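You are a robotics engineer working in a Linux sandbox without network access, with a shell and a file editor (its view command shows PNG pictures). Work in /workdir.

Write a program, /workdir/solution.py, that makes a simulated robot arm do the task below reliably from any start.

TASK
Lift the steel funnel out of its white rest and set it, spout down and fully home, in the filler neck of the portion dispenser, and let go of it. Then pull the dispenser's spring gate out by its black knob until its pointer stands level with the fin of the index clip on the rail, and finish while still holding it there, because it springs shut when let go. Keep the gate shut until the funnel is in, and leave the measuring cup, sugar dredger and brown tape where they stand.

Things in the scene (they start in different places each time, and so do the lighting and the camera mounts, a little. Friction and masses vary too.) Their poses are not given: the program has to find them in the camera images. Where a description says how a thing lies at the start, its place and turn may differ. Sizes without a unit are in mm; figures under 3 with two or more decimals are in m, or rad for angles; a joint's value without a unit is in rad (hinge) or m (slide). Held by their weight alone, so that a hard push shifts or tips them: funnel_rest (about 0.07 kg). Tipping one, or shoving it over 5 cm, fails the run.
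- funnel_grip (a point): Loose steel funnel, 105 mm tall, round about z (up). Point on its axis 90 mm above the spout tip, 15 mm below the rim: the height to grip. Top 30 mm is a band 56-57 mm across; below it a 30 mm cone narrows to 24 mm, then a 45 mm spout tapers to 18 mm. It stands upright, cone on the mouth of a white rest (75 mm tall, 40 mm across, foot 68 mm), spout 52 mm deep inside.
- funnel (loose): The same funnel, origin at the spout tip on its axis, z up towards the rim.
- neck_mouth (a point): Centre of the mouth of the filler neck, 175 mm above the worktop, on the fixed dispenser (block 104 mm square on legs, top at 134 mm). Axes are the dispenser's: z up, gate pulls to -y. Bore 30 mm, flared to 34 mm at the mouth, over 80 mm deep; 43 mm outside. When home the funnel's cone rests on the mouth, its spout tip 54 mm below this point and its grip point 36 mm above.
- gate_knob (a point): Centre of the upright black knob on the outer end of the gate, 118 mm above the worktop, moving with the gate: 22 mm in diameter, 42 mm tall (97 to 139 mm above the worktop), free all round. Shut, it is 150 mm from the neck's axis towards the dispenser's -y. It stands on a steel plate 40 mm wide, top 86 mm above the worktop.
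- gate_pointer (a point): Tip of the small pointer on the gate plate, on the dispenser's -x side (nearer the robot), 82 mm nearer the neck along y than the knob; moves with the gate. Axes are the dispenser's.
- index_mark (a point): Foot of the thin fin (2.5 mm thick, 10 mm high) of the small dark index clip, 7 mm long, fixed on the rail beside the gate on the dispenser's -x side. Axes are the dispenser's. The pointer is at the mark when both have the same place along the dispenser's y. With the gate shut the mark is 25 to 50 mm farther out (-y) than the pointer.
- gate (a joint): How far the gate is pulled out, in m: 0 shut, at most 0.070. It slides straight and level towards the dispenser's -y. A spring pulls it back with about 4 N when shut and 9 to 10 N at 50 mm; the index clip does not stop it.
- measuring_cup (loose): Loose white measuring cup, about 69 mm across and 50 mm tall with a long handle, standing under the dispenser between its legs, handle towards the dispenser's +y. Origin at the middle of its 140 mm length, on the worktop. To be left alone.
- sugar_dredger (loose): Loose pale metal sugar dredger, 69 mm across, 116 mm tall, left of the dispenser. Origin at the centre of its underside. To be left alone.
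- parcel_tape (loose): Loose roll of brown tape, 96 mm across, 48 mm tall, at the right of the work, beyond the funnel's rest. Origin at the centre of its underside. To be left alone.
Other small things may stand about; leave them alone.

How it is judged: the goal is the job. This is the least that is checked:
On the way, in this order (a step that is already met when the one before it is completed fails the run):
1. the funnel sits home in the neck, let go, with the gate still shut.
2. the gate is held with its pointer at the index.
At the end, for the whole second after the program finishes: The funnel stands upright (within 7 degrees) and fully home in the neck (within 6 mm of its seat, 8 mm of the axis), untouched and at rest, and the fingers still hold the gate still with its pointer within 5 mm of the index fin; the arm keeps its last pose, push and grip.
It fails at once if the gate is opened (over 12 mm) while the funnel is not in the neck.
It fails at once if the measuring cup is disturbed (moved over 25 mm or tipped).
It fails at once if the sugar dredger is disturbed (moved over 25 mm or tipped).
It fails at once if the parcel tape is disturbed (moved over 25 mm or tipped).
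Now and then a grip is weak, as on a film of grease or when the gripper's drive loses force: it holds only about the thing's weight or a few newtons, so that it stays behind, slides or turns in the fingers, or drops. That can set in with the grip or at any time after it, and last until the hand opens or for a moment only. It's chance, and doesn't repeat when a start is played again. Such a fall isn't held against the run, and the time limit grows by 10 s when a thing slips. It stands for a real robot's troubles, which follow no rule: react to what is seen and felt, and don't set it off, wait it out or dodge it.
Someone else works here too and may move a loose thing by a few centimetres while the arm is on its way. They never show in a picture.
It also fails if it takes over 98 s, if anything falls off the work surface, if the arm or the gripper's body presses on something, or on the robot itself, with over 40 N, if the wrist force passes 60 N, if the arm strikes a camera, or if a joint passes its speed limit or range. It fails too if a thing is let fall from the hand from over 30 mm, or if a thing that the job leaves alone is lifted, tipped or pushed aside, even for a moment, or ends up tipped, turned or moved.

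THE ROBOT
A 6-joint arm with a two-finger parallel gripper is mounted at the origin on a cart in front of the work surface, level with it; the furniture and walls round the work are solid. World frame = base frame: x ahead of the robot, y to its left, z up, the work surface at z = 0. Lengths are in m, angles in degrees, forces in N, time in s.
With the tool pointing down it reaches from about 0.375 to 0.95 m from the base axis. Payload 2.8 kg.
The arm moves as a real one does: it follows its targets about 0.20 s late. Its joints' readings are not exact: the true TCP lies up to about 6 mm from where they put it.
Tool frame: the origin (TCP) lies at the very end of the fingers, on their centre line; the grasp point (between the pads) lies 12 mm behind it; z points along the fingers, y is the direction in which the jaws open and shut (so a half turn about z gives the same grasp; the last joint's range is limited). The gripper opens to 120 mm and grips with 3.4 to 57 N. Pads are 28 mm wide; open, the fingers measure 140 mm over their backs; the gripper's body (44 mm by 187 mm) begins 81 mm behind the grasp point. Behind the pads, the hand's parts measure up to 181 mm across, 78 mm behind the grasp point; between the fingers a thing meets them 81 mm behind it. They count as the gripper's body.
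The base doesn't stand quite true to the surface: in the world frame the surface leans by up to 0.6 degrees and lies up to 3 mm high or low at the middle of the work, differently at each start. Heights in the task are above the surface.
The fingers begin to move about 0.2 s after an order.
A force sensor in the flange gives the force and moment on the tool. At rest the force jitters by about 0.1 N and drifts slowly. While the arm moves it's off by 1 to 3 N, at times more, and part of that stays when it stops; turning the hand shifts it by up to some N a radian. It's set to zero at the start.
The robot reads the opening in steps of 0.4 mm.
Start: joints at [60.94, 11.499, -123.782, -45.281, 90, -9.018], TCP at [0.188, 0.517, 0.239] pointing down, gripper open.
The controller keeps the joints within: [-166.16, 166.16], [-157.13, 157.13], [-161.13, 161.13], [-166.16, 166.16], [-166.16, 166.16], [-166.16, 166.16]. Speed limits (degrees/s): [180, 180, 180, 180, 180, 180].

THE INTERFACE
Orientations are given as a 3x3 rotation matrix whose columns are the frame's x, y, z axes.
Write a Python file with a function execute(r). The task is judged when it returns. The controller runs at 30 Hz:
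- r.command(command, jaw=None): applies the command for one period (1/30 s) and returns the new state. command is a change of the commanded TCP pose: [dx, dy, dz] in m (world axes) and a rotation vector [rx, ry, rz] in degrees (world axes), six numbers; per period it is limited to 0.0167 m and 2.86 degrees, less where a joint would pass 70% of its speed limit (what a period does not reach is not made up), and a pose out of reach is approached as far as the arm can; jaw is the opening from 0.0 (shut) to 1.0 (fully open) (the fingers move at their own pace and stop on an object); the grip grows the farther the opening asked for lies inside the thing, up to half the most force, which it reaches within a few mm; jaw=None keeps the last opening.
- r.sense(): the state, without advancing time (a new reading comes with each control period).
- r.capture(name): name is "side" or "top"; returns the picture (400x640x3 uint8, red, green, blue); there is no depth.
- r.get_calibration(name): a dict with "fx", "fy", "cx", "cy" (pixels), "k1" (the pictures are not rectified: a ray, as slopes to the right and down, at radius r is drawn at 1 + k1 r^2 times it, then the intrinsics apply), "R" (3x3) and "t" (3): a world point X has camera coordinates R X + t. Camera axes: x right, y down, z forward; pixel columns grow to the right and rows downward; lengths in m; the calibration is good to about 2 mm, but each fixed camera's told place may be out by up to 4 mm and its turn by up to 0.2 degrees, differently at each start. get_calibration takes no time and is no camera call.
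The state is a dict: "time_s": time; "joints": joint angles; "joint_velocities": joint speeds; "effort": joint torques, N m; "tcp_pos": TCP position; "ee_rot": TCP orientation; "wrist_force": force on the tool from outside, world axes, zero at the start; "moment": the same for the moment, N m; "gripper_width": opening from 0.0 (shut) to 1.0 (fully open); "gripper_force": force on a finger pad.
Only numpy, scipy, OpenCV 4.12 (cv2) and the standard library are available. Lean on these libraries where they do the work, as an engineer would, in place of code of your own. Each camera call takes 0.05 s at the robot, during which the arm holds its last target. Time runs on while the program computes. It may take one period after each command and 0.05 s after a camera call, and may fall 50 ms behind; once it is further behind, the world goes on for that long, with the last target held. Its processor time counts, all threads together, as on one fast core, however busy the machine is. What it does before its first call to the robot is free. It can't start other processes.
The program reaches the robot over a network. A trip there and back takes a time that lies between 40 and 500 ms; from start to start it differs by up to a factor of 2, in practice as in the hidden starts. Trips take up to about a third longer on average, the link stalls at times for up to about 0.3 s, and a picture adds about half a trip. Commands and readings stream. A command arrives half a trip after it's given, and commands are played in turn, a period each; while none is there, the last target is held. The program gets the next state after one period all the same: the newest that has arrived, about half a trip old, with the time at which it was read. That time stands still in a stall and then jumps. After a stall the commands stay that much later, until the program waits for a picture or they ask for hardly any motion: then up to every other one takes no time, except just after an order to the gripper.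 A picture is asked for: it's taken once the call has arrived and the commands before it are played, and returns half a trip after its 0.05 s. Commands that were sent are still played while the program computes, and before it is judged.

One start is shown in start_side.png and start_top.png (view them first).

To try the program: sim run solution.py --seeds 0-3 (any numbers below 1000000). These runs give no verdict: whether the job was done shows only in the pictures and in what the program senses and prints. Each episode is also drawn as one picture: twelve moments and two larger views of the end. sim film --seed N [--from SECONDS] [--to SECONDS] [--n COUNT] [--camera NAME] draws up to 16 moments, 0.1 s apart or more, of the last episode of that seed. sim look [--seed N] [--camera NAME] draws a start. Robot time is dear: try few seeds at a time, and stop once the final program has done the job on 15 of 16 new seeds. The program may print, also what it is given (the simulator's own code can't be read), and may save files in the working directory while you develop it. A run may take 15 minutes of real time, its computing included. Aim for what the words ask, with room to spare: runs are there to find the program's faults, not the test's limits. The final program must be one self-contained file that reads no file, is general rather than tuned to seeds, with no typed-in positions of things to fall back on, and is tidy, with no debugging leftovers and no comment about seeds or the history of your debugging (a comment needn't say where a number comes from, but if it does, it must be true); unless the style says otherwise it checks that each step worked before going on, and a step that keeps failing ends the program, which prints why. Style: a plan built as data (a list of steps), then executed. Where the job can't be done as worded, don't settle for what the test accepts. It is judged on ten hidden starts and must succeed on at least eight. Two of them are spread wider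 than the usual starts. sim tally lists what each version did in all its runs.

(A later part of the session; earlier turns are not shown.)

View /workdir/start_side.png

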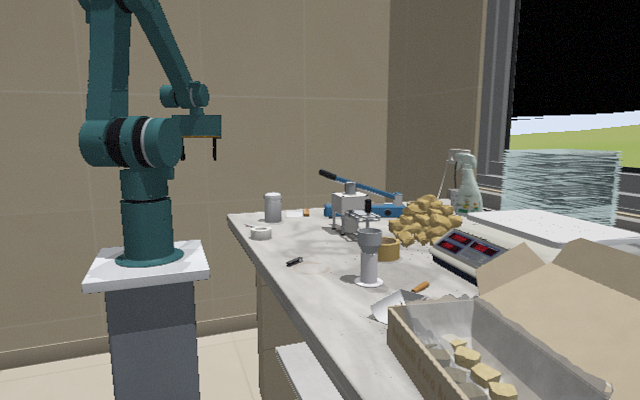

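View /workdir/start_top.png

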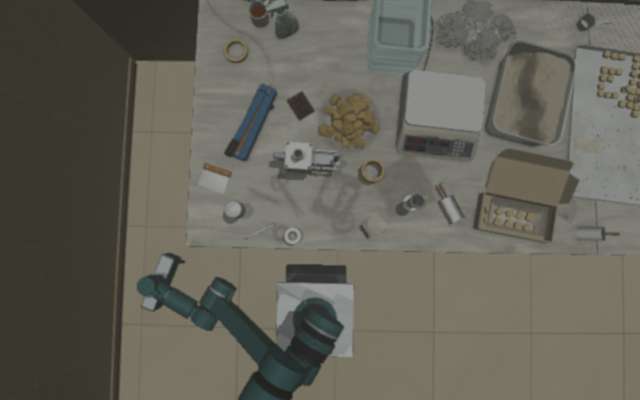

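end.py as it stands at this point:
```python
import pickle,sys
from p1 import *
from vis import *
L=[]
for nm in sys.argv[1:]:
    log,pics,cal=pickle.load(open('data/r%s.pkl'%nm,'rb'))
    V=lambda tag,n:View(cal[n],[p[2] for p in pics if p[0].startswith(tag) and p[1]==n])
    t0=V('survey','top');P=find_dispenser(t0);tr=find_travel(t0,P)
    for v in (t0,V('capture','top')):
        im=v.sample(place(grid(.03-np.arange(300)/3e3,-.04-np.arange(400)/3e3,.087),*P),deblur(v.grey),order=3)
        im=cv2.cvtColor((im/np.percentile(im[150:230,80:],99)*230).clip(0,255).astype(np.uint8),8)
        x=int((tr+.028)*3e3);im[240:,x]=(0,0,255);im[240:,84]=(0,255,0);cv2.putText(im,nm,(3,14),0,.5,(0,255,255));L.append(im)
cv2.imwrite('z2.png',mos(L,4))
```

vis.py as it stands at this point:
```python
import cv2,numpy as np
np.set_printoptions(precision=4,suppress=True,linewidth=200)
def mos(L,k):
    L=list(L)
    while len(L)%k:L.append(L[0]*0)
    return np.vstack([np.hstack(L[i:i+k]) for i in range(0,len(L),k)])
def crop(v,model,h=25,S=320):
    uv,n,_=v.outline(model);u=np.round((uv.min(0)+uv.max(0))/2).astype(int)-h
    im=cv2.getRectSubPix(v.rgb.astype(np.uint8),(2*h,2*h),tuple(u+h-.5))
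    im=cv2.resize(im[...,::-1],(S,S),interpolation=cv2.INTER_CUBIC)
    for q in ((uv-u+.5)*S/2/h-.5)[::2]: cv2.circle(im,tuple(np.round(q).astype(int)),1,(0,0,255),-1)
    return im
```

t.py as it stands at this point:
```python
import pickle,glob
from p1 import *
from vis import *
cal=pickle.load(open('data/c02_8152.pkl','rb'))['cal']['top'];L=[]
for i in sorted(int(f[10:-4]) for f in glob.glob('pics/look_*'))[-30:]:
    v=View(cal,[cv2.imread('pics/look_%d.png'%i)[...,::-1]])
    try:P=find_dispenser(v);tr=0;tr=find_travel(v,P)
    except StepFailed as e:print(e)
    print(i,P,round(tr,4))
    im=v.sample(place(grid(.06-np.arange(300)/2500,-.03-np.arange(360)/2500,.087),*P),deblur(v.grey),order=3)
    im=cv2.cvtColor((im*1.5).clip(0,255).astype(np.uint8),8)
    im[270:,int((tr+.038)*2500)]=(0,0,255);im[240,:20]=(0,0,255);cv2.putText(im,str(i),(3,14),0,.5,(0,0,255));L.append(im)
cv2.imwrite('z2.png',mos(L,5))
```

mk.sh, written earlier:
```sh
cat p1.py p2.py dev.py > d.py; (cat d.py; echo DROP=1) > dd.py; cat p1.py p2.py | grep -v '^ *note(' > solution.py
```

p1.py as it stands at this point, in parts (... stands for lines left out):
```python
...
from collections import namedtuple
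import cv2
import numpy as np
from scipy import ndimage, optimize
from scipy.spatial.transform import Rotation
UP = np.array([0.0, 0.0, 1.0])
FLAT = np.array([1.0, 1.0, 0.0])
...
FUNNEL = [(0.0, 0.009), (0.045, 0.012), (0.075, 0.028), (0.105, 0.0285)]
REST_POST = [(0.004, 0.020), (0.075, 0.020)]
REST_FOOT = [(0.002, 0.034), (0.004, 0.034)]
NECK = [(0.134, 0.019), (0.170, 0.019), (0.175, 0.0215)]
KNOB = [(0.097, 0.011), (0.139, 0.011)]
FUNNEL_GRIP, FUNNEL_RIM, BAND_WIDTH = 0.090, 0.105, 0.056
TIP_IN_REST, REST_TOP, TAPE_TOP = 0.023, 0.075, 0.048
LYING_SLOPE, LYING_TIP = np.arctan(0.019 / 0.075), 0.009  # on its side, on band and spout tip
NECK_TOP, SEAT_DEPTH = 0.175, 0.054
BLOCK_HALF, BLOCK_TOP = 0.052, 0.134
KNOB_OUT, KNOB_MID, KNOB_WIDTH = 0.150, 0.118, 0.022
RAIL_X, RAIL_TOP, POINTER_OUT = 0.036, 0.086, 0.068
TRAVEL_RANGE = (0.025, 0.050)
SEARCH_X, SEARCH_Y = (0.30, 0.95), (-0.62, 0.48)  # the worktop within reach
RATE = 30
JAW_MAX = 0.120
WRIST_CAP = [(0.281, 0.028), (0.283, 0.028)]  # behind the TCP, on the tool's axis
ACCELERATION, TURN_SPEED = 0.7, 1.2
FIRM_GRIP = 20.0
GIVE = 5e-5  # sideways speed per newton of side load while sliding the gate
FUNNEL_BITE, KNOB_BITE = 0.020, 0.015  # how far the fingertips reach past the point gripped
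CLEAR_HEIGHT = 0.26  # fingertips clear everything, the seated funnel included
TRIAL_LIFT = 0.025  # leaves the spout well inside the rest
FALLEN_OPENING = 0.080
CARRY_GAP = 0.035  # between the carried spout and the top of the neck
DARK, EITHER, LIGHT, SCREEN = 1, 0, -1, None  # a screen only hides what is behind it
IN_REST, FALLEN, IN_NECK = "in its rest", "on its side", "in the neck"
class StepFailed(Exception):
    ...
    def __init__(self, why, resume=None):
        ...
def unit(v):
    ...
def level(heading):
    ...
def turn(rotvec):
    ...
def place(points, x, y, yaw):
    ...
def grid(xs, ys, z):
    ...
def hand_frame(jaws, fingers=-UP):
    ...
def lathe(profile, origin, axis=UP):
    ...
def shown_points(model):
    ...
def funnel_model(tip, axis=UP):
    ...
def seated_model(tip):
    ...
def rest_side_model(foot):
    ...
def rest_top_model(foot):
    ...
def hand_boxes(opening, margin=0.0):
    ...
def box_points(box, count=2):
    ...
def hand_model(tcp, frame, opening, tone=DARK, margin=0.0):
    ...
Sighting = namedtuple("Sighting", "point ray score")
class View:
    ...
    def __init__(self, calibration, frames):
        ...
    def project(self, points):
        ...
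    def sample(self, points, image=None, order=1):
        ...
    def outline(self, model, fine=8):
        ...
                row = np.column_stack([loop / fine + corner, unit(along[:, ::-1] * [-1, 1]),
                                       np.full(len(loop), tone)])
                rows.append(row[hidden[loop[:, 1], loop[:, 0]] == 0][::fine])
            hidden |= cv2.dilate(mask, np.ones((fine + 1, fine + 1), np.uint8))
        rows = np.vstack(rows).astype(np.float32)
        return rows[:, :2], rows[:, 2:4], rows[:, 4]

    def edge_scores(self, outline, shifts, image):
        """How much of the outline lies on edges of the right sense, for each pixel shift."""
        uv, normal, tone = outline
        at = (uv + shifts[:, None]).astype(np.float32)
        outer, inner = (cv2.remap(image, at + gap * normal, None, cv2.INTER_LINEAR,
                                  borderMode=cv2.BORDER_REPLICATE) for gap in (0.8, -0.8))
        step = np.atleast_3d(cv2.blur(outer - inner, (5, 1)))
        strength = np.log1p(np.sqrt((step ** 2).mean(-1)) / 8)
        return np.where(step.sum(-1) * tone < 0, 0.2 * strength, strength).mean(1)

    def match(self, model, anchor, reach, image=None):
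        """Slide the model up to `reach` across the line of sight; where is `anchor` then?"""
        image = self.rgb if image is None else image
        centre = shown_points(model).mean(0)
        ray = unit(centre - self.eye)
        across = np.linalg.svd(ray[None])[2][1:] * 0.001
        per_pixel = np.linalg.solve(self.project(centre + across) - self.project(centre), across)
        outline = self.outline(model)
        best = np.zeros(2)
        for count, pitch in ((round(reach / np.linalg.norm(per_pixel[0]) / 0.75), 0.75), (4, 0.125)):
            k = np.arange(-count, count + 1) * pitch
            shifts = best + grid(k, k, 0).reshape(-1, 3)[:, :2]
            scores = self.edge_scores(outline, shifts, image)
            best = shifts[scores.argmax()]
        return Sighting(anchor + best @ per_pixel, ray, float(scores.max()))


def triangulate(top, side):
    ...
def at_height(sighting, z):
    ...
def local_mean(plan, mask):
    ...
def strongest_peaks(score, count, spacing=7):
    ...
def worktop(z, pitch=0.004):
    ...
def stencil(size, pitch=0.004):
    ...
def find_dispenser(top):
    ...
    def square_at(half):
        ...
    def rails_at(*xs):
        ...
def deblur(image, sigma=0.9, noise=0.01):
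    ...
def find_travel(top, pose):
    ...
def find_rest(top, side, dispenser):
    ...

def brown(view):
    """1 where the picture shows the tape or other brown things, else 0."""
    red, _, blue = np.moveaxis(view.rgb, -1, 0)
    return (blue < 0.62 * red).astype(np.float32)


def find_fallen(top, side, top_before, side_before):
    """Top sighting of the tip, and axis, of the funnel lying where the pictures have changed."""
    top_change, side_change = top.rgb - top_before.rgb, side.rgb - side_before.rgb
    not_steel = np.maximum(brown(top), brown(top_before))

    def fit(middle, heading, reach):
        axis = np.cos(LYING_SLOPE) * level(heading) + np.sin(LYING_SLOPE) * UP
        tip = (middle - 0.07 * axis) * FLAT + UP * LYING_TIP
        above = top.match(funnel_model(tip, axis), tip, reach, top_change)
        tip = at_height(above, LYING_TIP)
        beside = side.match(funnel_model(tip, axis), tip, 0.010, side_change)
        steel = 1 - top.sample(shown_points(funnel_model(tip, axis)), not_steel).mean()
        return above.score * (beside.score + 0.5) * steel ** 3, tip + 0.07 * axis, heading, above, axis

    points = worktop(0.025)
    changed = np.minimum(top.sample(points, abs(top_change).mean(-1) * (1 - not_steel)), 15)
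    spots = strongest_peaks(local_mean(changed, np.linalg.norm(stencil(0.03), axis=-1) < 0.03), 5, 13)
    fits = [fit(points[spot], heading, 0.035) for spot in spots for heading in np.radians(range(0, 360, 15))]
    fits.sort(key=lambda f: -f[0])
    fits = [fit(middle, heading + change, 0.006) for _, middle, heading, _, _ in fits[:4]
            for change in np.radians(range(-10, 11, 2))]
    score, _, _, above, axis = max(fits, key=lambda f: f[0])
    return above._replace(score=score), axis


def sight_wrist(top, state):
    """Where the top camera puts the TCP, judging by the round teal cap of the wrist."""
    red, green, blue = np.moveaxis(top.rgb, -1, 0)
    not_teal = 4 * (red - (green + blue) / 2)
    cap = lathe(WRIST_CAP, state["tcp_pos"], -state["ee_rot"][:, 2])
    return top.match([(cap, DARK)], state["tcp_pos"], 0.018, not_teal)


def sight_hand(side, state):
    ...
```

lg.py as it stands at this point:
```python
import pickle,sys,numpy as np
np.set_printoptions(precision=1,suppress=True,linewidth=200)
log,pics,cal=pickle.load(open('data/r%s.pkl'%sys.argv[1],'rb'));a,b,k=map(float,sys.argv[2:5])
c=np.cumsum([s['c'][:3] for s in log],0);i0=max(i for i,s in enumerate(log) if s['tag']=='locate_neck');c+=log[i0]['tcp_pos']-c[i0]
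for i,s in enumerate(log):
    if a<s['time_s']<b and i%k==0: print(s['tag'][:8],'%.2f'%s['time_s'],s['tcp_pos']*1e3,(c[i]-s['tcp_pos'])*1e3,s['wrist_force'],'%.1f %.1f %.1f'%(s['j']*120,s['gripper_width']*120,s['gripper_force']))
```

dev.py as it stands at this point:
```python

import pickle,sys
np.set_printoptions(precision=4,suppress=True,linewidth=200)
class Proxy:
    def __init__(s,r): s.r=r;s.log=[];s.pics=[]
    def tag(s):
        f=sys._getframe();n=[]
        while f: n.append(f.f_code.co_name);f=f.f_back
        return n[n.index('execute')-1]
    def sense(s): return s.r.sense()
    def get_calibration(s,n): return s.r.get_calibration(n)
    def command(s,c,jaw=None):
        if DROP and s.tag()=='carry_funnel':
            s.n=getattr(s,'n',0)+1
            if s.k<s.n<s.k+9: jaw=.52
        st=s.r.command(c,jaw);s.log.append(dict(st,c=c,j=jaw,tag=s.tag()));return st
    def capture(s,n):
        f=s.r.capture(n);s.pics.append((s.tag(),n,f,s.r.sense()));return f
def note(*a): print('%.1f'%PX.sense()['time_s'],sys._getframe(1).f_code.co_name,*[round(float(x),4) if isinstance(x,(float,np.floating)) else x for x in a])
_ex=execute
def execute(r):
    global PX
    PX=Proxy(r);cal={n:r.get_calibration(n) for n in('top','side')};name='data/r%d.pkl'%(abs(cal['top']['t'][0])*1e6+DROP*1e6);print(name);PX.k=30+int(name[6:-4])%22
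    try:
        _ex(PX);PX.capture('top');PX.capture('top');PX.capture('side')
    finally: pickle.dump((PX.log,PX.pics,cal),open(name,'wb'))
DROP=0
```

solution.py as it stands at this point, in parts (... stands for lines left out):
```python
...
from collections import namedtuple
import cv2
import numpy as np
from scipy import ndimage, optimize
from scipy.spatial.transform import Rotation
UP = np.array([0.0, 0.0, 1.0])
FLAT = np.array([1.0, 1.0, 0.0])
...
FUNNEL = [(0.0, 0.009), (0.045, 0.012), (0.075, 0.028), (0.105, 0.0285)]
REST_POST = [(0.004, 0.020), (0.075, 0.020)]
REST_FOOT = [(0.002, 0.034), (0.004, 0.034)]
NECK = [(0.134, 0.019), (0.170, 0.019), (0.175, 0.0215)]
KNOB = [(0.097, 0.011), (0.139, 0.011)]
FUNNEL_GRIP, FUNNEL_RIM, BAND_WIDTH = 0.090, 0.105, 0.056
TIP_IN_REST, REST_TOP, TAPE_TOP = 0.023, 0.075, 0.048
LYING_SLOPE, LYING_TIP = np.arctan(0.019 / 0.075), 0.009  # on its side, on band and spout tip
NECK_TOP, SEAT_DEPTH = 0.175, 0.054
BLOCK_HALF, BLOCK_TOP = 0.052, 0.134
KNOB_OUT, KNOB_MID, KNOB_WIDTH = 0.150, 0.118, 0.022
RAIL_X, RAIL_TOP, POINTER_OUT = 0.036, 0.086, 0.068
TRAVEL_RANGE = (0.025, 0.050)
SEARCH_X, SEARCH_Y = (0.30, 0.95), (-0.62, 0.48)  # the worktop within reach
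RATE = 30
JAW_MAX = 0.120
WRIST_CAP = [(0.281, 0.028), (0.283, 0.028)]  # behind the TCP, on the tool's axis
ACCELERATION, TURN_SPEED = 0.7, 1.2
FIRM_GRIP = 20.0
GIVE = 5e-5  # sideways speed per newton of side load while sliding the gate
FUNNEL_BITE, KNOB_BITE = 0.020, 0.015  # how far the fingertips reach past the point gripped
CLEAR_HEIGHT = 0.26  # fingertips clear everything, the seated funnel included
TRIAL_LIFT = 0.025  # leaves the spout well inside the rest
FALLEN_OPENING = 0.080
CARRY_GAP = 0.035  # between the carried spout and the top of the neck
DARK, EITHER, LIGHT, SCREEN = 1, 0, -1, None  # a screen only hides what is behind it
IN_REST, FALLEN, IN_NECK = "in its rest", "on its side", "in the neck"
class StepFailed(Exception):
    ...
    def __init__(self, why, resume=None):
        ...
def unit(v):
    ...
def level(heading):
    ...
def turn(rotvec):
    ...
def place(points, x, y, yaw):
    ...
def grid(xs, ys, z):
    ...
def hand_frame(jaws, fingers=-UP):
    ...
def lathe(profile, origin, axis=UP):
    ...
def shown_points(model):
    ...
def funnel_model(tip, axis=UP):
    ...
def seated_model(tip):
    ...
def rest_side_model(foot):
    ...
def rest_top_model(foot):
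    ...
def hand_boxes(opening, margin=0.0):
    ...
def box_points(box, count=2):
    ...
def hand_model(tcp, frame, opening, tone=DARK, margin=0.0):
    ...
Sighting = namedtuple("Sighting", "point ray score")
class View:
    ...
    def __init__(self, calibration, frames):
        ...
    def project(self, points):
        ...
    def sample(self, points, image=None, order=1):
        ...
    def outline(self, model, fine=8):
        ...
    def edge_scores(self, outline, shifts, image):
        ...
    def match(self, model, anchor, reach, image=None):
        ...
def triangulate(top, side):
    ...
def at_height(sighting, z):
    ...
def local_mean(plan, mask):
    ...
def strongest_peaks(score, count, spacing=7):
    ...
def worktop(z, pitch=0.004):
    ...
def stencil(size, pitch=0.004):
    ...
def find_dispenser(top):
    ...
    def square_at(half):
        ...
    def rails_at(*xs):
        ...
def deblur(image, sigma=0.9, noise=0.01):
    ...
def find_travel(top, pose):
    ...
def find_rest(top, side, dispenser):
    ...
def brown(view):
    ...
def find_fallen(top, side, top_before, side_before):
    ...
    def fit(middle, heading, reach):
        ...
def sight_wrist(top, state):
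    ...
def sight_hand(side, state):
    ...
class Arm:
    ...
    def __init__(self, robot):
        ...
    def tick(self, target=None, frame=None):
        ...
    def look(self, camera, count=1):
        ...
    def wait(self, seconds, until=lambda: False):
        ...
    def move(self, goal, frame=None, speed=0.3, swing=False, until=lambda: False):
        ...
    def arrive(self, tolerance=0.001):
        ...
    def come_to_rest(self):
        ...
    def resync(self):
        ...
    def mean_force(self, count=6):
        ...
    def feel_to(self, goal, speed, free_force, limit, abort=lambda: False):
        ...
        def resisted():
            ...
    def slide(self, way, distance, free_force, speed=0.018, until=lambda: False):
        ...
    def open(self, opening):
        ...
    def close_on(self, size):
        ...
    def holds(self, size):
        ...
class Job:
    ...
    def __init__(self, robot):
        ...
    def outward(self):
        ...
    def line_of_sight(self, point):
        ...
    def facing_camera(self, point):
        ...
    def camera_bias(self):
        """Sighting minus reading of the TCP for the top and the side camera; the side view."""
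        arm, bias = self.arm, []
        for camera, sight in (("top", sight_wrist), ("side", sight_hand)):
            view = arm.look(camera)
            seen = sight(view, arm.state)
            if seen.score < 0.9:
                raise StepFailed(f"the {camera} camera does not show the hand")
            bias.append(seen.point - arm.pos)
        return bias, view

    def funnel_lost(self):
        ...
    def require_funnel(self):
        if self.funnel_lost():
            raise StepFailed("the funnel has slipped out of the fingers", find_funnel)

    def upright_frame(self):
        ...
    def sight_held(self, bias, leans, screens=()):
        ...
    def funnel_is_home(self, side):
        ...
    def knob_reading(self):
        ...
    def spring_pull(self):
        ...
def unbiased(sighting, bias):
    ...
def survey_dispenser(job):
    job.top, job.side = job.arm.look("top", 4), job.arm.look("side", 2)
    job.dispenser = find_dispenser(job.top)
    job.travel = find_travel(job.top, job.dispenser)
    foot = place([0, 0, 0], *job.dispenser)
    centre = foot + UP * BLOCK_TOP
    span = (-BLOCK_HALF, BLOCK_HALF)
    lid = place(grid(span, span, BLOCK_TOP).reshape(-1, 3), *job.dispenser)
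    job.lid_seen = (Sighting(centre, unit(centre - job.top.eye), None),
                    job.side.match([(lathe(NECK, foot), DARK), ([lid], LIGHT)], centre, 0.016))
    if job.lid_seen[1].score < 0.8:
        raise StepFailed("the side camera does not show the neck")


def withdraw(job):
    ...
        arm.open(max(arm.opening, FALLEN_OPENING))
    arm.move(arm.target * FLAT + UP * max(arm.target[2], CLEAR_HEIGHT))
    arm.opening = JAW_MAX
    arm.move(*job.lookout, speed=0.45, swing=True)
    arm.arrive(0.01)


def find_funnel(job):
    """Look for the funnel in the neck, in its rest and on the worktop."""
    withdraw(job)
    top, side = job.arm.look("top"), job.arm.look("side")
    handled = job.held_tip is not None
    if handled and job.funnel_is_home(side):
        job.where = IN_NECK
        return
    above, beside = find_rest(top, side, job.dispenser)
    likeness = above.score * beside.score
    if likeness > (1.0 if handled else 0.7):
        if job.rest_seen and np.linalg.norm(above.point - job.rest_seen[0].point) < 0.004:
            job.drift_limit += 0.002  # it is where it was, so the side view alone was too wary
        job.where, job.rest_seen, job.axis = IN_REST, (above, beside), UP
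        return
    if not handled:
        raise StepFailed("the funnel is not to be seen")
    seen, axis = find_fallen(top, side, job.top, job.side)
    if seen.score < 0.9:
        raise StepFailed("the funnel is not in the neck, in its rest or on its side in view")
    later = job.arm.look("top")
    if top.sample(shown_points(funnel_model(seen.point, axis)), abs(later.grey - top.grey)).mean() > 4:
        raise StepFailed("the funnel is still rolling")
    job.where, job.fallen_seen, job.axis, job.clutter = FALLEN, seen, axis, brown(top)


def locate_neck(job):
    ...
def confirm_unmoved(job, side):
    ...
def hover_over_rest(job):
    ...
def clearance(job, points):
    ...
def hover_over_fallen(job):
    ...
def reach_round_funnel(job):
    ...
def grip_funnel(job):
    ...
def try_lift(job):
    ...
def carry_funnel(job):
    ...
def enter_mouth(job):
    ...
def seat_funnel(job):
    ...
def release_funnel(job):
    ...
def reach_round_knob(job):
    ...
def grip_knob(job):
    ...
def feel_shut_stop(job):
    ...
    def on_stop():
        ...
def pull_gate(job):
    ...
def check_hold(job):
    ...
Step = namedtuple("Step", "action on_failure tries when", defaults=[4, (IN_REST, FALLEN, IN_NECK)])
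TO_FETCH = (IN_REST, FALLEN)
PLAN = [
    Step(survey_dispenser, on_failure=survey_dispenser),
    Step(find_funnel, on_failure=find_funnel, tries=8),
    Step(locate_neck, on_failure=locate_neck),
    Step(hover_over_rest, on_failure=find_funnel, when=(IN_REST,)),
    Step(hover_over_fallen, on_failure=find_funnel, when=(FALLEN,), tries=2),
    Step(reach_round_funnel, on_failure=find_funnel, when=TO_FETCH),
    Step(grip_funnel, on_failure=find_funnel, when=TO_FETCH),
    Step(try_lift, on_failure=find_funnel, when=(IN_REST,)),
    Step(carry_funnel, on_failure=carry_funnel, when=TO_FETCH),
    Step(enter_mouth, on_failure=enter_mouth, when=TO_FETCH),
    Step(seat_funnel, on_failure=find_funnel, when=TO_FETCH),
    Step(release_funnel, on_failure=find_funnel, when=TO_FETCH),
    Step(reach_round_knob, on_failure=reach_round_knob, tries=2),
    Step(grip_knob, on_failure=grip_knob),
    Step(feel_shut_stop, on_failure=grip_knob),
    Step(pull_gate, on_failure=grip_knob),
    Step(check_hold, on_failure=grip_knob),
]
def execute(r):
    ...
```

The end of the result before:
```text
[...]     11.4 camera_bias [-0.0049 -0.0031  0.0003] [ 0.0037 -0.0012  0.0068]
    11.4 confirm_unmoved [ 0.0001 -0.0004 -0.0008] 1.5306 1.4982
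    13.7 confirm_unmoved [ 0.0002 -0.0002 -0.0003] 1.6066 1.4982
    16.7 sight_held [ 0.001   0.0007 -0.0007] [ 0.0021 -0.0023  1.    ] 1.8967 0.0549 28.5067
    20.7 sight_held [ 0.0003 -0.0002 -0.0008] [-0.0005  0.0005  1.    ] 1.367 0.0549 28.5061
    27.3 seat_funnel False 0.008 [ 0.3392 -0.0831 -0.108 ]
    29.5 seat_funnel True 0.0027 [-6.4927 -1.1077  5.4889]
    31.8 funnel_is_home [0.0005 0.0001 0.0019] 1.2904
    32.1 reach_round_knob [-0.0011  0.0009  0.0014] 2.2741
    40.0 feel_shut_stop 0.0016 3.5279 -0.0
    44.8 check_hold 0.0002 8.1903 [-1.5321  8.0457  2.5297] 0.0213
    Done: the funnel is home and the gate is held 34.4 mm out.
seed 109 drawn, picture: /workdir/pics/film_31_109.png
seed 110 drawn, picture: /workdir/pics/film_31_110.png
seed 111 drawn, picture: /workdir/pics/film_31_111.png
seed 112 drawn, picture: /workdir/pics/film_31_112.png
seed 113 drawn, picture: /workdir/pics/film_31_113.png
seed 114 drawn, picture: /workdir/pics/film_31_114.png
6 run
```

```bash
cd /workdir; ls data | grep r10; sim film --seed 6 --from 23 --to 85 --n 4 --camera top; sim film --seed 6 --from 23 --to 85 --n 4 --camera side; ls -t pics | head -3; python3 end.py 14414 21096 26089 29985 16060 5069
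```

View /workdir/pics/film_25_6.png

View /workdir/z2.png

```text
r1007778.pkl
r1008017.pkl
r1014368.pkl
r1019894.pkl
picture: /workdir/pics/part_0_6.png
picture: /workdir/pics/part_1_6.png
part_1_6.png
part_0_6.png
film_31_114.png
```

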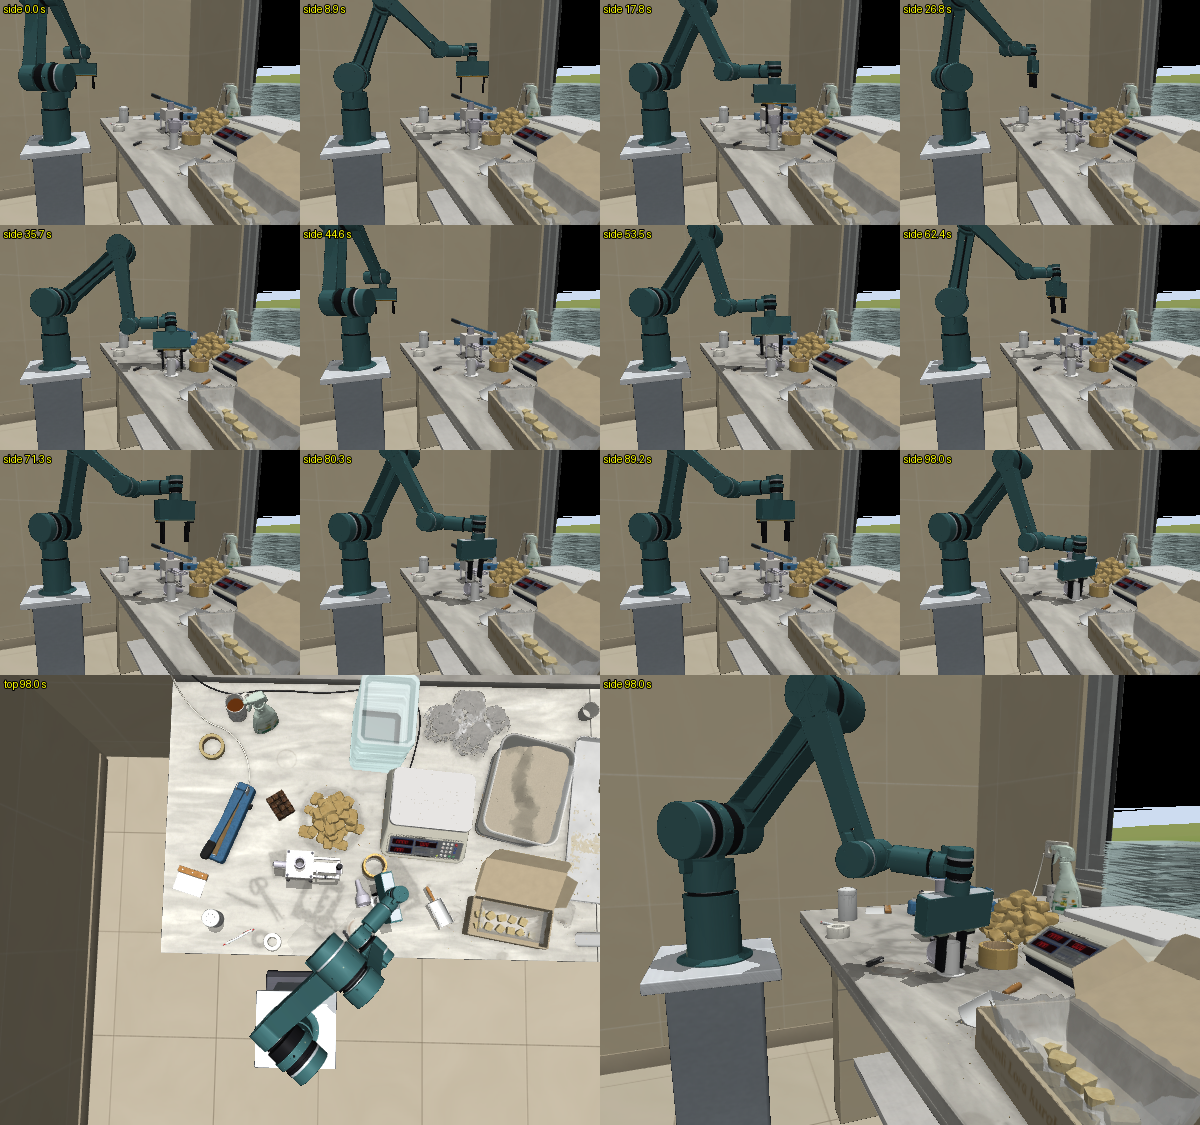

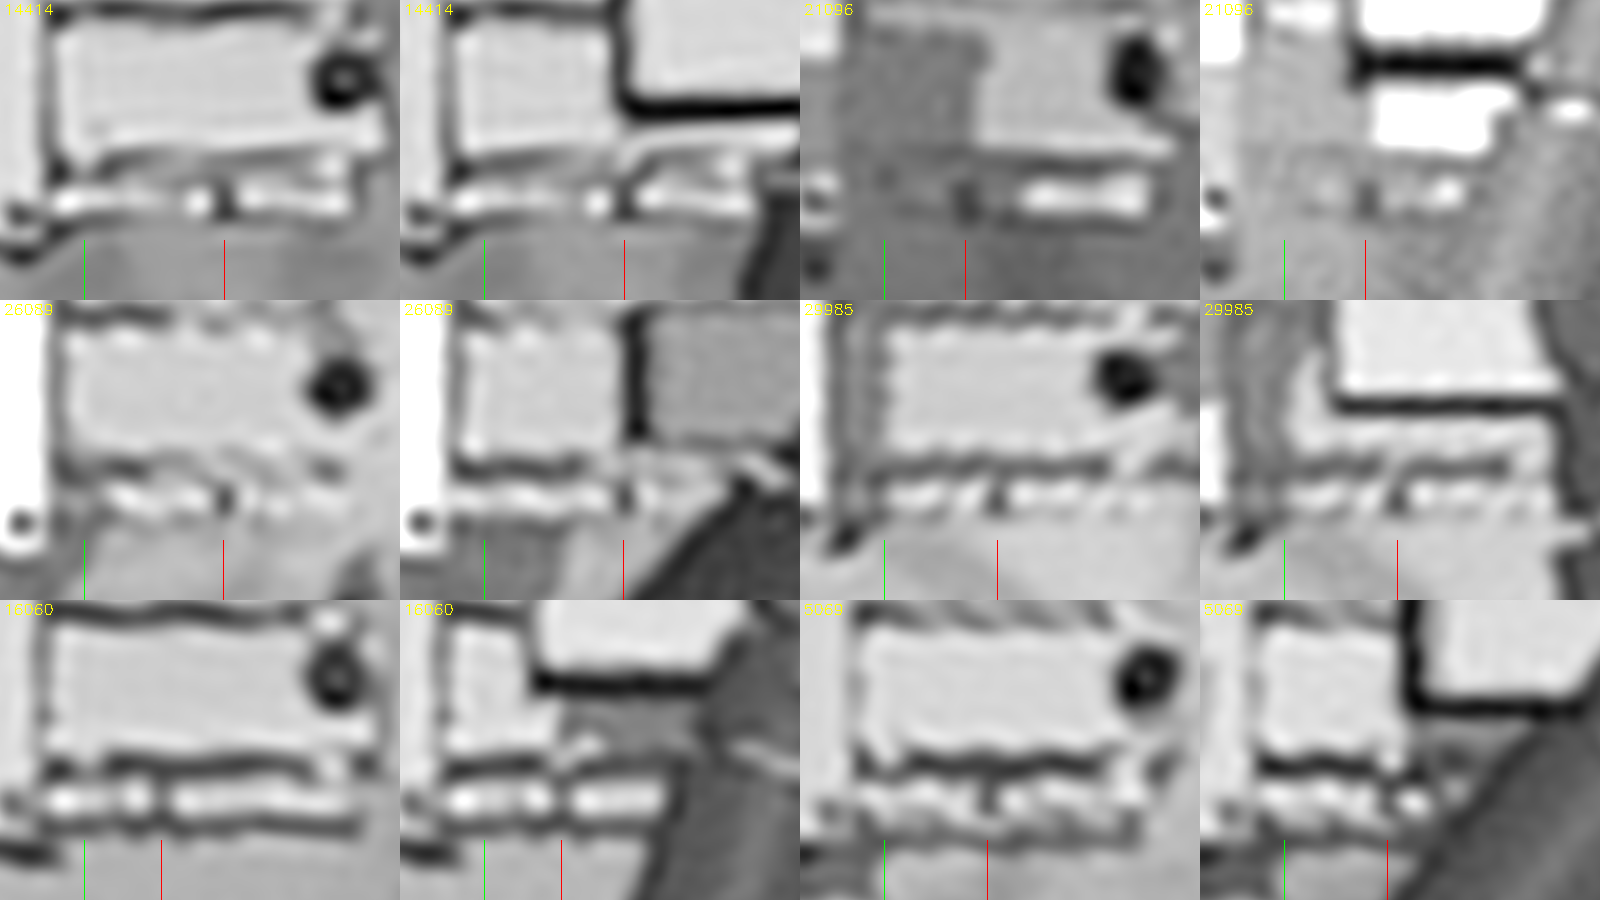

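```bash
cd /workdir; python3 - <<'E'
def rep(s,a,b):
    assert s.count(a)==1,a
    return s.replace(a,b)
s=open('p1.py').read()
a=s.index("def find_fallen");b=s.index("def sight_wrist")
s=s[:a]+'''def find_fallen(top, side, top_before, side_before, rest_foot):
    """Top sighting of the tip, and axis, of the funnel lying on its side.

    Its outline must show both in the present pictures and in their change
    since the start, and must not cover the rest or anything brown.
    """
    top_change, side_change = top.rgb - top_before.rgb, side.rgb - side_before.rgb
    taken = np.maximum(brown(top), brown(top_before))
    post = top.project(lathe(REST_POST, rest_foot)[0])
    cv2.fillConvexPoly(taken, cv2.convexHull(np.round(post).astype(np.int32)), 1)
    fresh = np.minimum(abs(top_change).mean(-1) / 5, 1) * (1 - taken)

    def fit(middle, heading, reach):
        axis = np.cos(LYING_SLOPE) * level(heading) + np.sin(LYING_SLOPE) * UP
        tip = (middle - 0.07 * axis) * FLAT + UP * LYING_TIP
        above = top.match(funnel_model(tip, axis), tip, reach, top_change, top.rgb)
        tip = at_height(above, LYING_TIP)
        beside = side.match(funnel_model(tip, axis), tip, 0.010, side_change, side.rgb)
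        filled = top.sample(np.linspace(tip, tip + FUNNEL_RIM * axis, 30), fresh).mean()
        return above.score ** 2 * (beside.score + 1) * filled ** 2, tip + 0.07 * axis, heading, above, axis

    points = worktop(0.025)
    disc = np.linalg.norm(stencil(0.03), axis=-1) < 0.03
    changed = local_mean(top.sample(points, fresh * np.minimum(abs(top_change).mean(-1), 15)), disc)
    fits = [fit(points[spot], heading, 0.04) for spot in strongest_peaks(changed, 6, 11)
            for heading in np.radians(range(0, 360, 15))]
    fits.sort(key=lambda f: -f[0])
    fits = [fit(middle, heading + change, 0.006) for _, middle, heading, _, _ in fits[:4]
            for change in np.radians(range(-10, 11, 2))]
    score, _, _, above, axis = max(fits, key=lambda f: f[0])
    return above._replace(score=score), axis


'''+s[b:]
s=rep(s,'''    def edge_scores(self, outline, shifts, image):
        """How much of the outline lies on edges of the right sense, for each pixel shift."""''','''    def edge_strength(self, outline, shifts, image):
        """Contrast across each outline point for each pixel shift; the wrong sense counts little."""''')
s=rep(s,"0.2 * strength, strength).mean(1)","0.2 * strength, strength)")
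s=rep(s,'''reach, image=None):
        """Slide the model up to `reach` across the line of sight; where is `anchor` then?"""
        image = self.rgb if image is None else image
''','''reach, *images):
        """Slide the model up to `reach` across the line of sight; where is `anchor` then?

        If images are given in place of the picture, an edge must show in all of them.
        """
''')
s=rep(s,"scores = self.edge_scores(outline, shifts, image)","strengths = [self.edge_strength(outline, shifts, image) for image in images or [self.rgb]]\n            scores = np.min(strengths, axis=0).mean(1)")
open('p1.py','w').write(s)
s=open('p2.py').read()
s=rep(s,"find_fallen(top, side, job.top, job.side)","find_fallen(top, side, job.top, job.side, job.rest_seen[0].point)")
s=rep(s,"job.lid_seen[1].score < 0.8","job.lid_seen[1].score < 0.5")
open('p2.py','w').write(s)
E
sh mk.sh; cat > t.py <<'E'
import pickle,time
from p1 import *
from vis import *
L=[]
for nm in (1007778,1008017,1014368,1019894):
    log,pics,cal=pickle.load(open('data/r%s.pkl'%nm,'rb'))
    V=lambda p:View(cal[p[1]],[p[2]])
    t0,s0=V(pics[0]),V(pics[4]);R=find_rest(t0,s0,find_dispenser(t0))
    for i,p in enumerate(pics):
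        if p[0]=='find_funnel' and p[1]=='side' and i>8:
            t,s=V(pics[i-1]),V(p);c=time.process_time();g,ax=find_fallen(t,s,t0,s0,R[0].point);print(nm,g.point,ax,g.score,time.process_time()-c,brown(t)[140:240,250:430].mean())
            L+=[crop(t,funnel_model(g.point,ax),30),crop(s,funnel_model(g.point,ax),35)]
cv2.imwrite('z1.png',mos(L,6))
E
python3 t.py
```

View /workdir/z1.png

```text
1007778 [ 0.5681 -0.3063  0.009 ] [-0.9694  0.      0.2456] 1.6264434 1.8484250709999999 0.028666666
1008017 [ 0.5635 -0.0507  0.0088] [0.636  0.7316 0.2456] 2.9517846 2.0447223899999996 0.020777779
1014368 [ 0.4884 -0.2712  0.0081] [0.7426 0.6231 0.2456] 1.6929314 2.445296130000001 0.012666667
1019894 [ 0.6039 -0.2307  0.0091] [-0.8856 -0.3943  0.2456] 1.0879406 1.6411726620000007 0.009722223
1019894 [ 0.6054 -0.2379  0.009 ] [-0.927  -0.2834  0.2456] 1.1808113 1.7178735169999992 0.0095
1019894 [ 0.597  -0.2343  0.009 ] [-0.9363 -0.2509  0.2456] 1.4683713 1.7525325509999998 0.009722223
1019894 [ 0.597  -0.2343  0.009 ] [-0.9363 -0.2509  0.2456] 1.626988 1.7975874340000004 0.009833333
```

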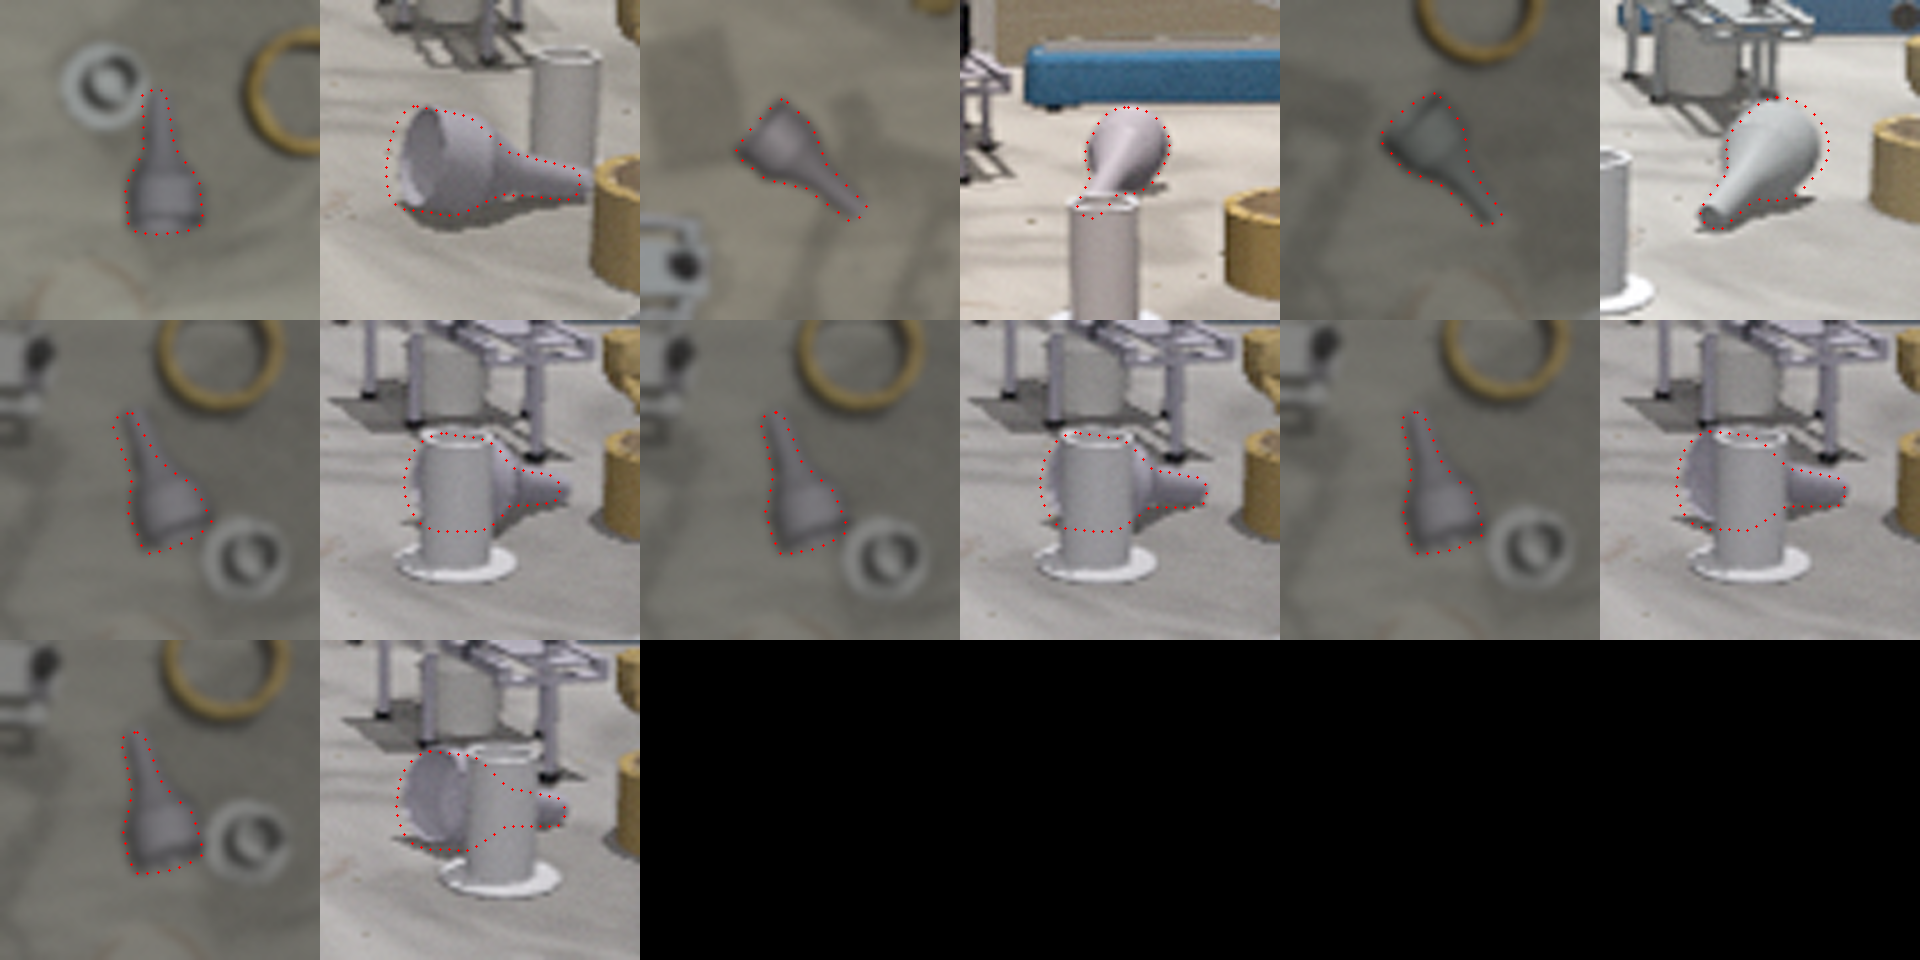

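```bash
cd /workdir; python3 - <<'E'
def rep(s,a,b):
    assert s.count(a)==1,a
    return s.replace(a,b)
s=open('p1.py').read()
a=s.index("    fits.sort(key");b=s.index("def sight_wrist")
s=s[:a]+'''    fits.sort(key=lambda f: -f[0])
    refined = [max((fit(middle, heading + change, 0.006) for change in np.radians(range(-12, 13, 2))),
                   key=lambda f: f[3].score) for _, middle, heading, _, _ in fits[:4]]
    score, _, _, above, axis = max(refined, key=lambda f: f[0])
    return above._replace(score=score), axis


'''+s[b:]
open('p1.py','w').write(s)
s=open('p2.py').read()
s=rep(s,"    if seen.score < 0.9:\n        raise StepFailed(\"the funnel is not in","    if seen.score < 0.6:\n        raise StepFailed(\"the funnel is not in")
open('p2.py','w').write(s)
s=open('dev.py').read()
s=rep(s,"        if DROP and","""        if DROP==2:
            s.c=getattr(s,'c',{});t=s.tag();n=s.c[t]=s.c.get(t,0)+1
            if t=='try_lift' and 'find_funnel' not in s.c: jaw=.49
            if t=='enter_mouth' and 25<n<36: jaw=.5
            if t=='pull_gate' and n>45 and not hasattr(s,'done'): jaw=.24;s.weak=1
            if t=='grip_knob' and hasattr(s,'weak') and not hasattr(s,'done'):
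                if jaw>.3: s.done=1
                else: jaw=.24
        if DROP==1 and""")
open('dev.py','w').write(s)
E
sh mk.sh; (cat d.py; echo DROP=2) > d2.py; python3 t.py; sim run d2.py --seeds 8; sim run dd.py --seeds 6;  sim run dd.py --seeds 9-10
```

```text
1007778 [ 0.5681 -0.3063  0.009 ] [-0.9694  0.      0.2456] 1.6264434 2.632636295 0.028666666
1008017 [ 0.5632 -0.0494  0.0089] [0.6486 0.7204 0.2456] 2.9653456 2.272825289 0.020777779
1014368 [ 0.4884 -0.2712  0.0081] [0.7426 0.6231 0.2456] 1.6929314 1.9670749370000014 0.012666667
1019894 [ 0.6061 -0.2378  0.0092] [-0.9166 -0.3156  0.2456] 1.0804794 1.8155362579999998 0.009722223
1019894 [ 0.6054 -0.2379  0.009 ] [-0.927  -0.2834  0.2456] 1.1808113 1.796035784999999 0.0095
1019894 [ 0.597  -0.2343  0.009 ] [-0.9363 -0.2509  0.2456] 1.4683713 1.678103977000001 0.009722223
1019894 [ 0.597  -0.2343  0.009 ] [-0.9363 -0.2509  0.2456] 1.626988 1.9803011650000002 0.009833333
seed 8: ran (74.22 s, 1.19 s of it while the program computed)
  peaks (forces smoothed over 0.04 s; joint_speed as a share of its limit): {'wrist_N': 19.74, 'joint_speed': 0.38}
  printed:
    data/r2006250.pkl
    2.9 survey_dispenser [0.5873 0.1331 0.256 ] 0.0407 [ 0.0043 -0.0022 -0.0045] 1.6034
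    3.8 find_funnel [ 0.3768 -0.4463  0.0016] 1.3713 1.3686
    7.9 camera_bias [0.0004 0.0007 0.0001] [ 0.0042 -0.0015  0.0029]
    7.9 locate_neck [0.5877 0.1329 0.1675] [0.0007 0.0006 0.0336]
    12.2 camera_bias [-0.     -0.0011  0.0004] [ 0.0059 -0.0017  0.0039]
    12.3 confirm_unmoved [-0.0001 -0.0002 -0.0007] 1.3378 1.3686
    14.6 confirm_unmoved [-0.0001 -0.0002 -0.0007] 1.3584 1.3686
    17.6 sight_held [ 0.0012  0.0002 -0.0233] [ 0.0012 -0.0023  1.    ] 1.8476 0.0587 0.0412
    18.8 s, try_lift: the grip on the funnel is weak
    24.7 funnel_is_home [-0.0001 -0.001  -0.0079] 0.1434
    24.9 find_funnel [ 0.3772 -0.4462  0.0026] 1.3746 1.3764
    30.6 camera_bias [-0.0001 -0.0015  0.0005] [ 0.0057 -0.0016  0.0039]
    30.6 confirm_unmoved [-0.0004 -0.0001 -0.0007] 1.3529 1.3764
    33.0 confirm_unmoved [-0.0004 -0.0001 -0.0007] 1.3651 1.3764
    36.1 sight_held [ 0.0006 -0.0005 -0.0008] [ 0.0013 -0.0024  1.    ] 1.5692 0.0561 28.4923
    41.0 sight_held [ 0.0012 -0.0005 -0.0005] [0.     0.0005 1.    ] 1.3401 0.0561 28.4929
    43.0 s, enter_mouth: the funnel has slipped out of the fingers
    46.4 funnel_is_home [-0.0004  0.0002  0.0009] 1.1271
    46.7 reach_round_knob [0.0001 0.0001 0.0008] 2.2739
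    56.9 feel_shut_stop 0.0011 4.1252 -0.0
    59.9 s, pull_gate: the grip on the knob is weak
    64.8 feel_shut_stop 0.0006 3.5357 -0.0
    71.6 check_hold 0.0003 9.1654 [-8.3209  7.2963 -0.4354] 0.0213
    Done: the funnel is home and the gate is held 40.7 mm out.
seed 8 drawn, picture: /workdir/pics/film_32_8.png
1 run
seed 6: ran (69.41 s, 2.59 s of it while the program computed)
  peaks (forces smoothed over 0.04 s; joint_speed as a share of its limit): {'wrist_N': 12.06, 'joint_speed': 0.51}
  printed:
    data/r1019894.pkl
    2.7 survey_dispenser [ 0.6427 -0.0051 -0.0362] 0.0333 [-0.0014  0.001   0.0025] 1.5617
    3.6 find_funnel [ 0.5185 -0.3075 -0.0002] 1.0956 1.1737
    8.1 camera_bias [0.003  0.0001 0.0006] [ 0.0026 -0.001   0.0069]
    8.1 locate_neck [ 0.6382 -0.0042  0.1707] [-0.0015  0.0009  0.0373]
    11.7 camera_bias [ 0.004  -0.0026  0.0009] [ 0.0039 -0.0011  0.0066]
    11.7 confirm_unmoved [ 0.0008 -0.0007 -0.0009] 1.2261 1.1737
    14.1 confirm_unmoved [ 0.0008 -0.0006 -0.0006] 1.2098 1.1737
    17.3 sight_held [-0.0007  0.0008 -0.0031] [ 0.0006 -0.0008  1.    ] 1.5615 0.0564 28.4881
    19.8 s, carry_funnel: the funnel has slipped out of the fingers
    23.4 funnel_is_home [ 0.0011 -0.0019 -0.0099] 0.1555
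    23.6 find_funnel [ 0.6353 -0.2979 -0.0022] 0.8806 0.5408
    25.2 find_funnel [ 0.5482 -0.2894  0.0091] [-0.2509  0.9363  0.2456] 1.0192
    25.6 hover_over_fallen [np.float64(0.0), np.float64(0.0), np.float64(0.0020416922427034245), np.float64(0.0), np.float64(0.0068828512726549496)]
    29.7 camera_bias [ 0.003  -0.0018  0.0006] [ 0.0027 -0.0012  0.0067]
    41.1 sight_held [ 0.0015 -0.0006 -0.0025] [0.     0.0002 1.    ] 1.366 0.0564 28.4882
    47.7 seat_funnel False 0.008 [ 0.6486 -0.8788  0.248 ]
    50.5 seat_funnel True 0.0017 [3.3387 5.0411 4.218 ]
    52.7 funnel_is_home [ 0.0014 -0.001  -0.0025] 1.0677
    53.1 reach_round_knob [0.0001 0.0001 0.0007] 2.3304
    61.9 feel_shut_stop 0.0016 3.334 -0.0
    66.8 check_hold 0.0004 7.9537 [-0.2473  7.9679  1.2712] 0.0213
    Done: the funnel is home and the gate is held 33.3 mm out.
seed 6 drawn, picture: /workdir/pics/film_33_6.png
1 run
seed 9: ran (32.5 s, 4.08 s of it while the program computed)
  peaks (forces smoothed over 0.04 s; joint_speed as a share of its limit): {'wrist_N': 2.09, 'joint_speed': 0.54}
  printed:
    data/r1011655.pkl
    3.6 survey_dispenser [0.5098 0.1197 0.2431] 0.028 [-0.0076  0.0021 -0.0022] 1.7207
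    4.7 find_funnel [ 0.529  -0.224  -0.0003] 1.1635 1.4616
    8.7 camera_bias [0.0072 0.002  0.0009] [-0.0025  0.0009  0.0047]
    8.7 locate_neck [0.5037 0.118  0.1685] [0.0011 0.0002 0.0354]
    12.7 camera_bias [0.0068 0.0021 0.0004] [0.0001 0.0003 0.0034]
    12.7 confirm_unmoved [ 0.0003 -0.0002 -0.0003] 1.408 1.4616
    15.2 confirm_unmoved [ 0.0003 -0.0003 -0.0007] 1.433 1.4616
    18.6 sight_held [-0.0014  0.0001 -0.0024] [ 0.0006 -0.0007  1.    ] 1.8462 0.0561 28.4802
    20.8 s, carry_funnel: the funnel has slipped out of the fingers
    24.4 funnel_is_home [ 0.0137 -0.0048 -0.0038] 0.1447
    24.5 find_funnel [ 0.6719 -0.2293 -0.002 ] 0.9751 0.6846
    25.9 find_funnel [ 0.5526 -0.1471  0.0091] [0.3631 0.8988 0.2456] 1.7289
    26.4 hover_over_fallen [np.float64(0.0), np.float64(0.0), np.float64(0.0), np.float64(0.0), np.float64(0.0)]
    26.4 s, hover_over_fallen: the funnel lies where the hand has no room
    27.4 funnel_is_home [ 0.0035 -0.0022 -0.0091] 0.1527
    27.6 find_funnel [ 0.6724 -0.2287 -0.002 ] 0.974 0.6754
    29.0 find_funnel [ 0.5526 -0.1471  0.0091] [0.3631 0.8988 0.2456] 1.7412
    29.5 hover_over_fallen [np.float64(0.0), np.float64(0.0), np.float64(0.0), np.float64(0.0), np.float64(0.0)]
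    29.5 s, hover_over_fallen: the funnel lies where the hand has no room
    Giving up: hover_over_fallen failed 2 times.
seed 10: ran (52.51 s, 4.08 s of it while the program computed)
  peaks (forces smoothed over 0.04 s; joint_speed as a share of its limit): {'wrist_N': 2.04, 'joint_speed': 0.49}
  printed:
    data/r1004311.pkl
    3.3 survey_dispenser [ 0.5037  0.0008 -0.2037] 0.0475 [-0.0014  0.0008  0.0023] 1.2903
    4.4 find_funnel [ 0.5834 -0.269   0.0001] 1.2387 0.9125
    8.9 camera_bias [0.0028 0.0034 0.0003] [-0.0001  0.0001  0.0062]
    8.9 locate_neck [ 0.5009 -0.0025  0.1717] [-0.      0.0001  0.0379]
    12.7 camera_bias [ 0.0021  0.0023 -0.0001] [0.0006 0.0003 0.0065]
    12.7 confirm_unmoved [0. 0. 0.] 0.9658 0.9125
    15.3 confirm_unmoved [ 0.0003 -0.0002  0.    ] 0.9754 0.9125
    18.7 sight_held [ 0.0003 -0.0002  0.    ] [ 0.0027 -0.0016  1.    ] 1.5925 0.0549 18.2994
    20.9 s, try_lift: the grip on the funnel is weak
    27.0 funnel_is_home [-0.0096  0.0038  0.0033] 0.1474
    27.1 find_funnel [ 0.583  -0.2685 -0.    ] 1.2472 0.952
    32.6 camera_bias [ 0.0018  0.0027 -0.0003] [0.0009 0.0002 0.0068]
    32.6 confirm_unmoved [ 0.0006 -0.0004 -0.0003] 1.0235 0.952
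    35.1 confirm_unmoved [ 0.0006 -0.0004 -0.0003] 1.0132 0.952
    38.5 sight_held [-0.     -0.0001 -0.0003] [ 0.002  -0.0016  1.    ] 1.6249 0.0546 28.4994
    40.8 s, carry_funnel: the funnel has slipped out of the fingers
    44.5 funnel_is_home [ 0.0124 -0.0058 -0.0115] 0.1461
    44.7 find_funnel [ 0.73   -0.3701  0.0015] 0.8756 0.7034
    46.1 find_funnel [ 0.559  -0.1567  0.0088] [0.1349 0.9599 0.2456] 0.7459
    46.5 hover_over_fallen [np.float64(0.0), np.float64(0.0), np.float64(0.0), np.float64(0.0), np.float64(0.0)]
    46.5 s, hover_over_fallen: the funnel lies where the hand has no room
    47.5 funnel_is_home [-0.002  -0.0002 -0.0075] 0.1392
    47.6 find_funnel [ 0.73   -0.3696  0.0014] 0.8667 0.699
    49.1 find_funnel [ 0.5578 -0.1565  0.0091] [0.1516 0.9574 0.2456] 0.7117
    49.6 hover_over_fallen [np.float64(0.0), np.float64(0.0), np.float64(0.0), np.float64(0.0), np.float64(0.0)]
    49.6 s, hover_over_fallen: the funnel lies where the hand has no room
    Giving up: hover_over_fallen failed 2 times.
seed 9 drawn, picture: /workdir/pics/film_35_9.png
seed 10 drawn, picture: /workdir/pics/film_35_10.png
2 run
```

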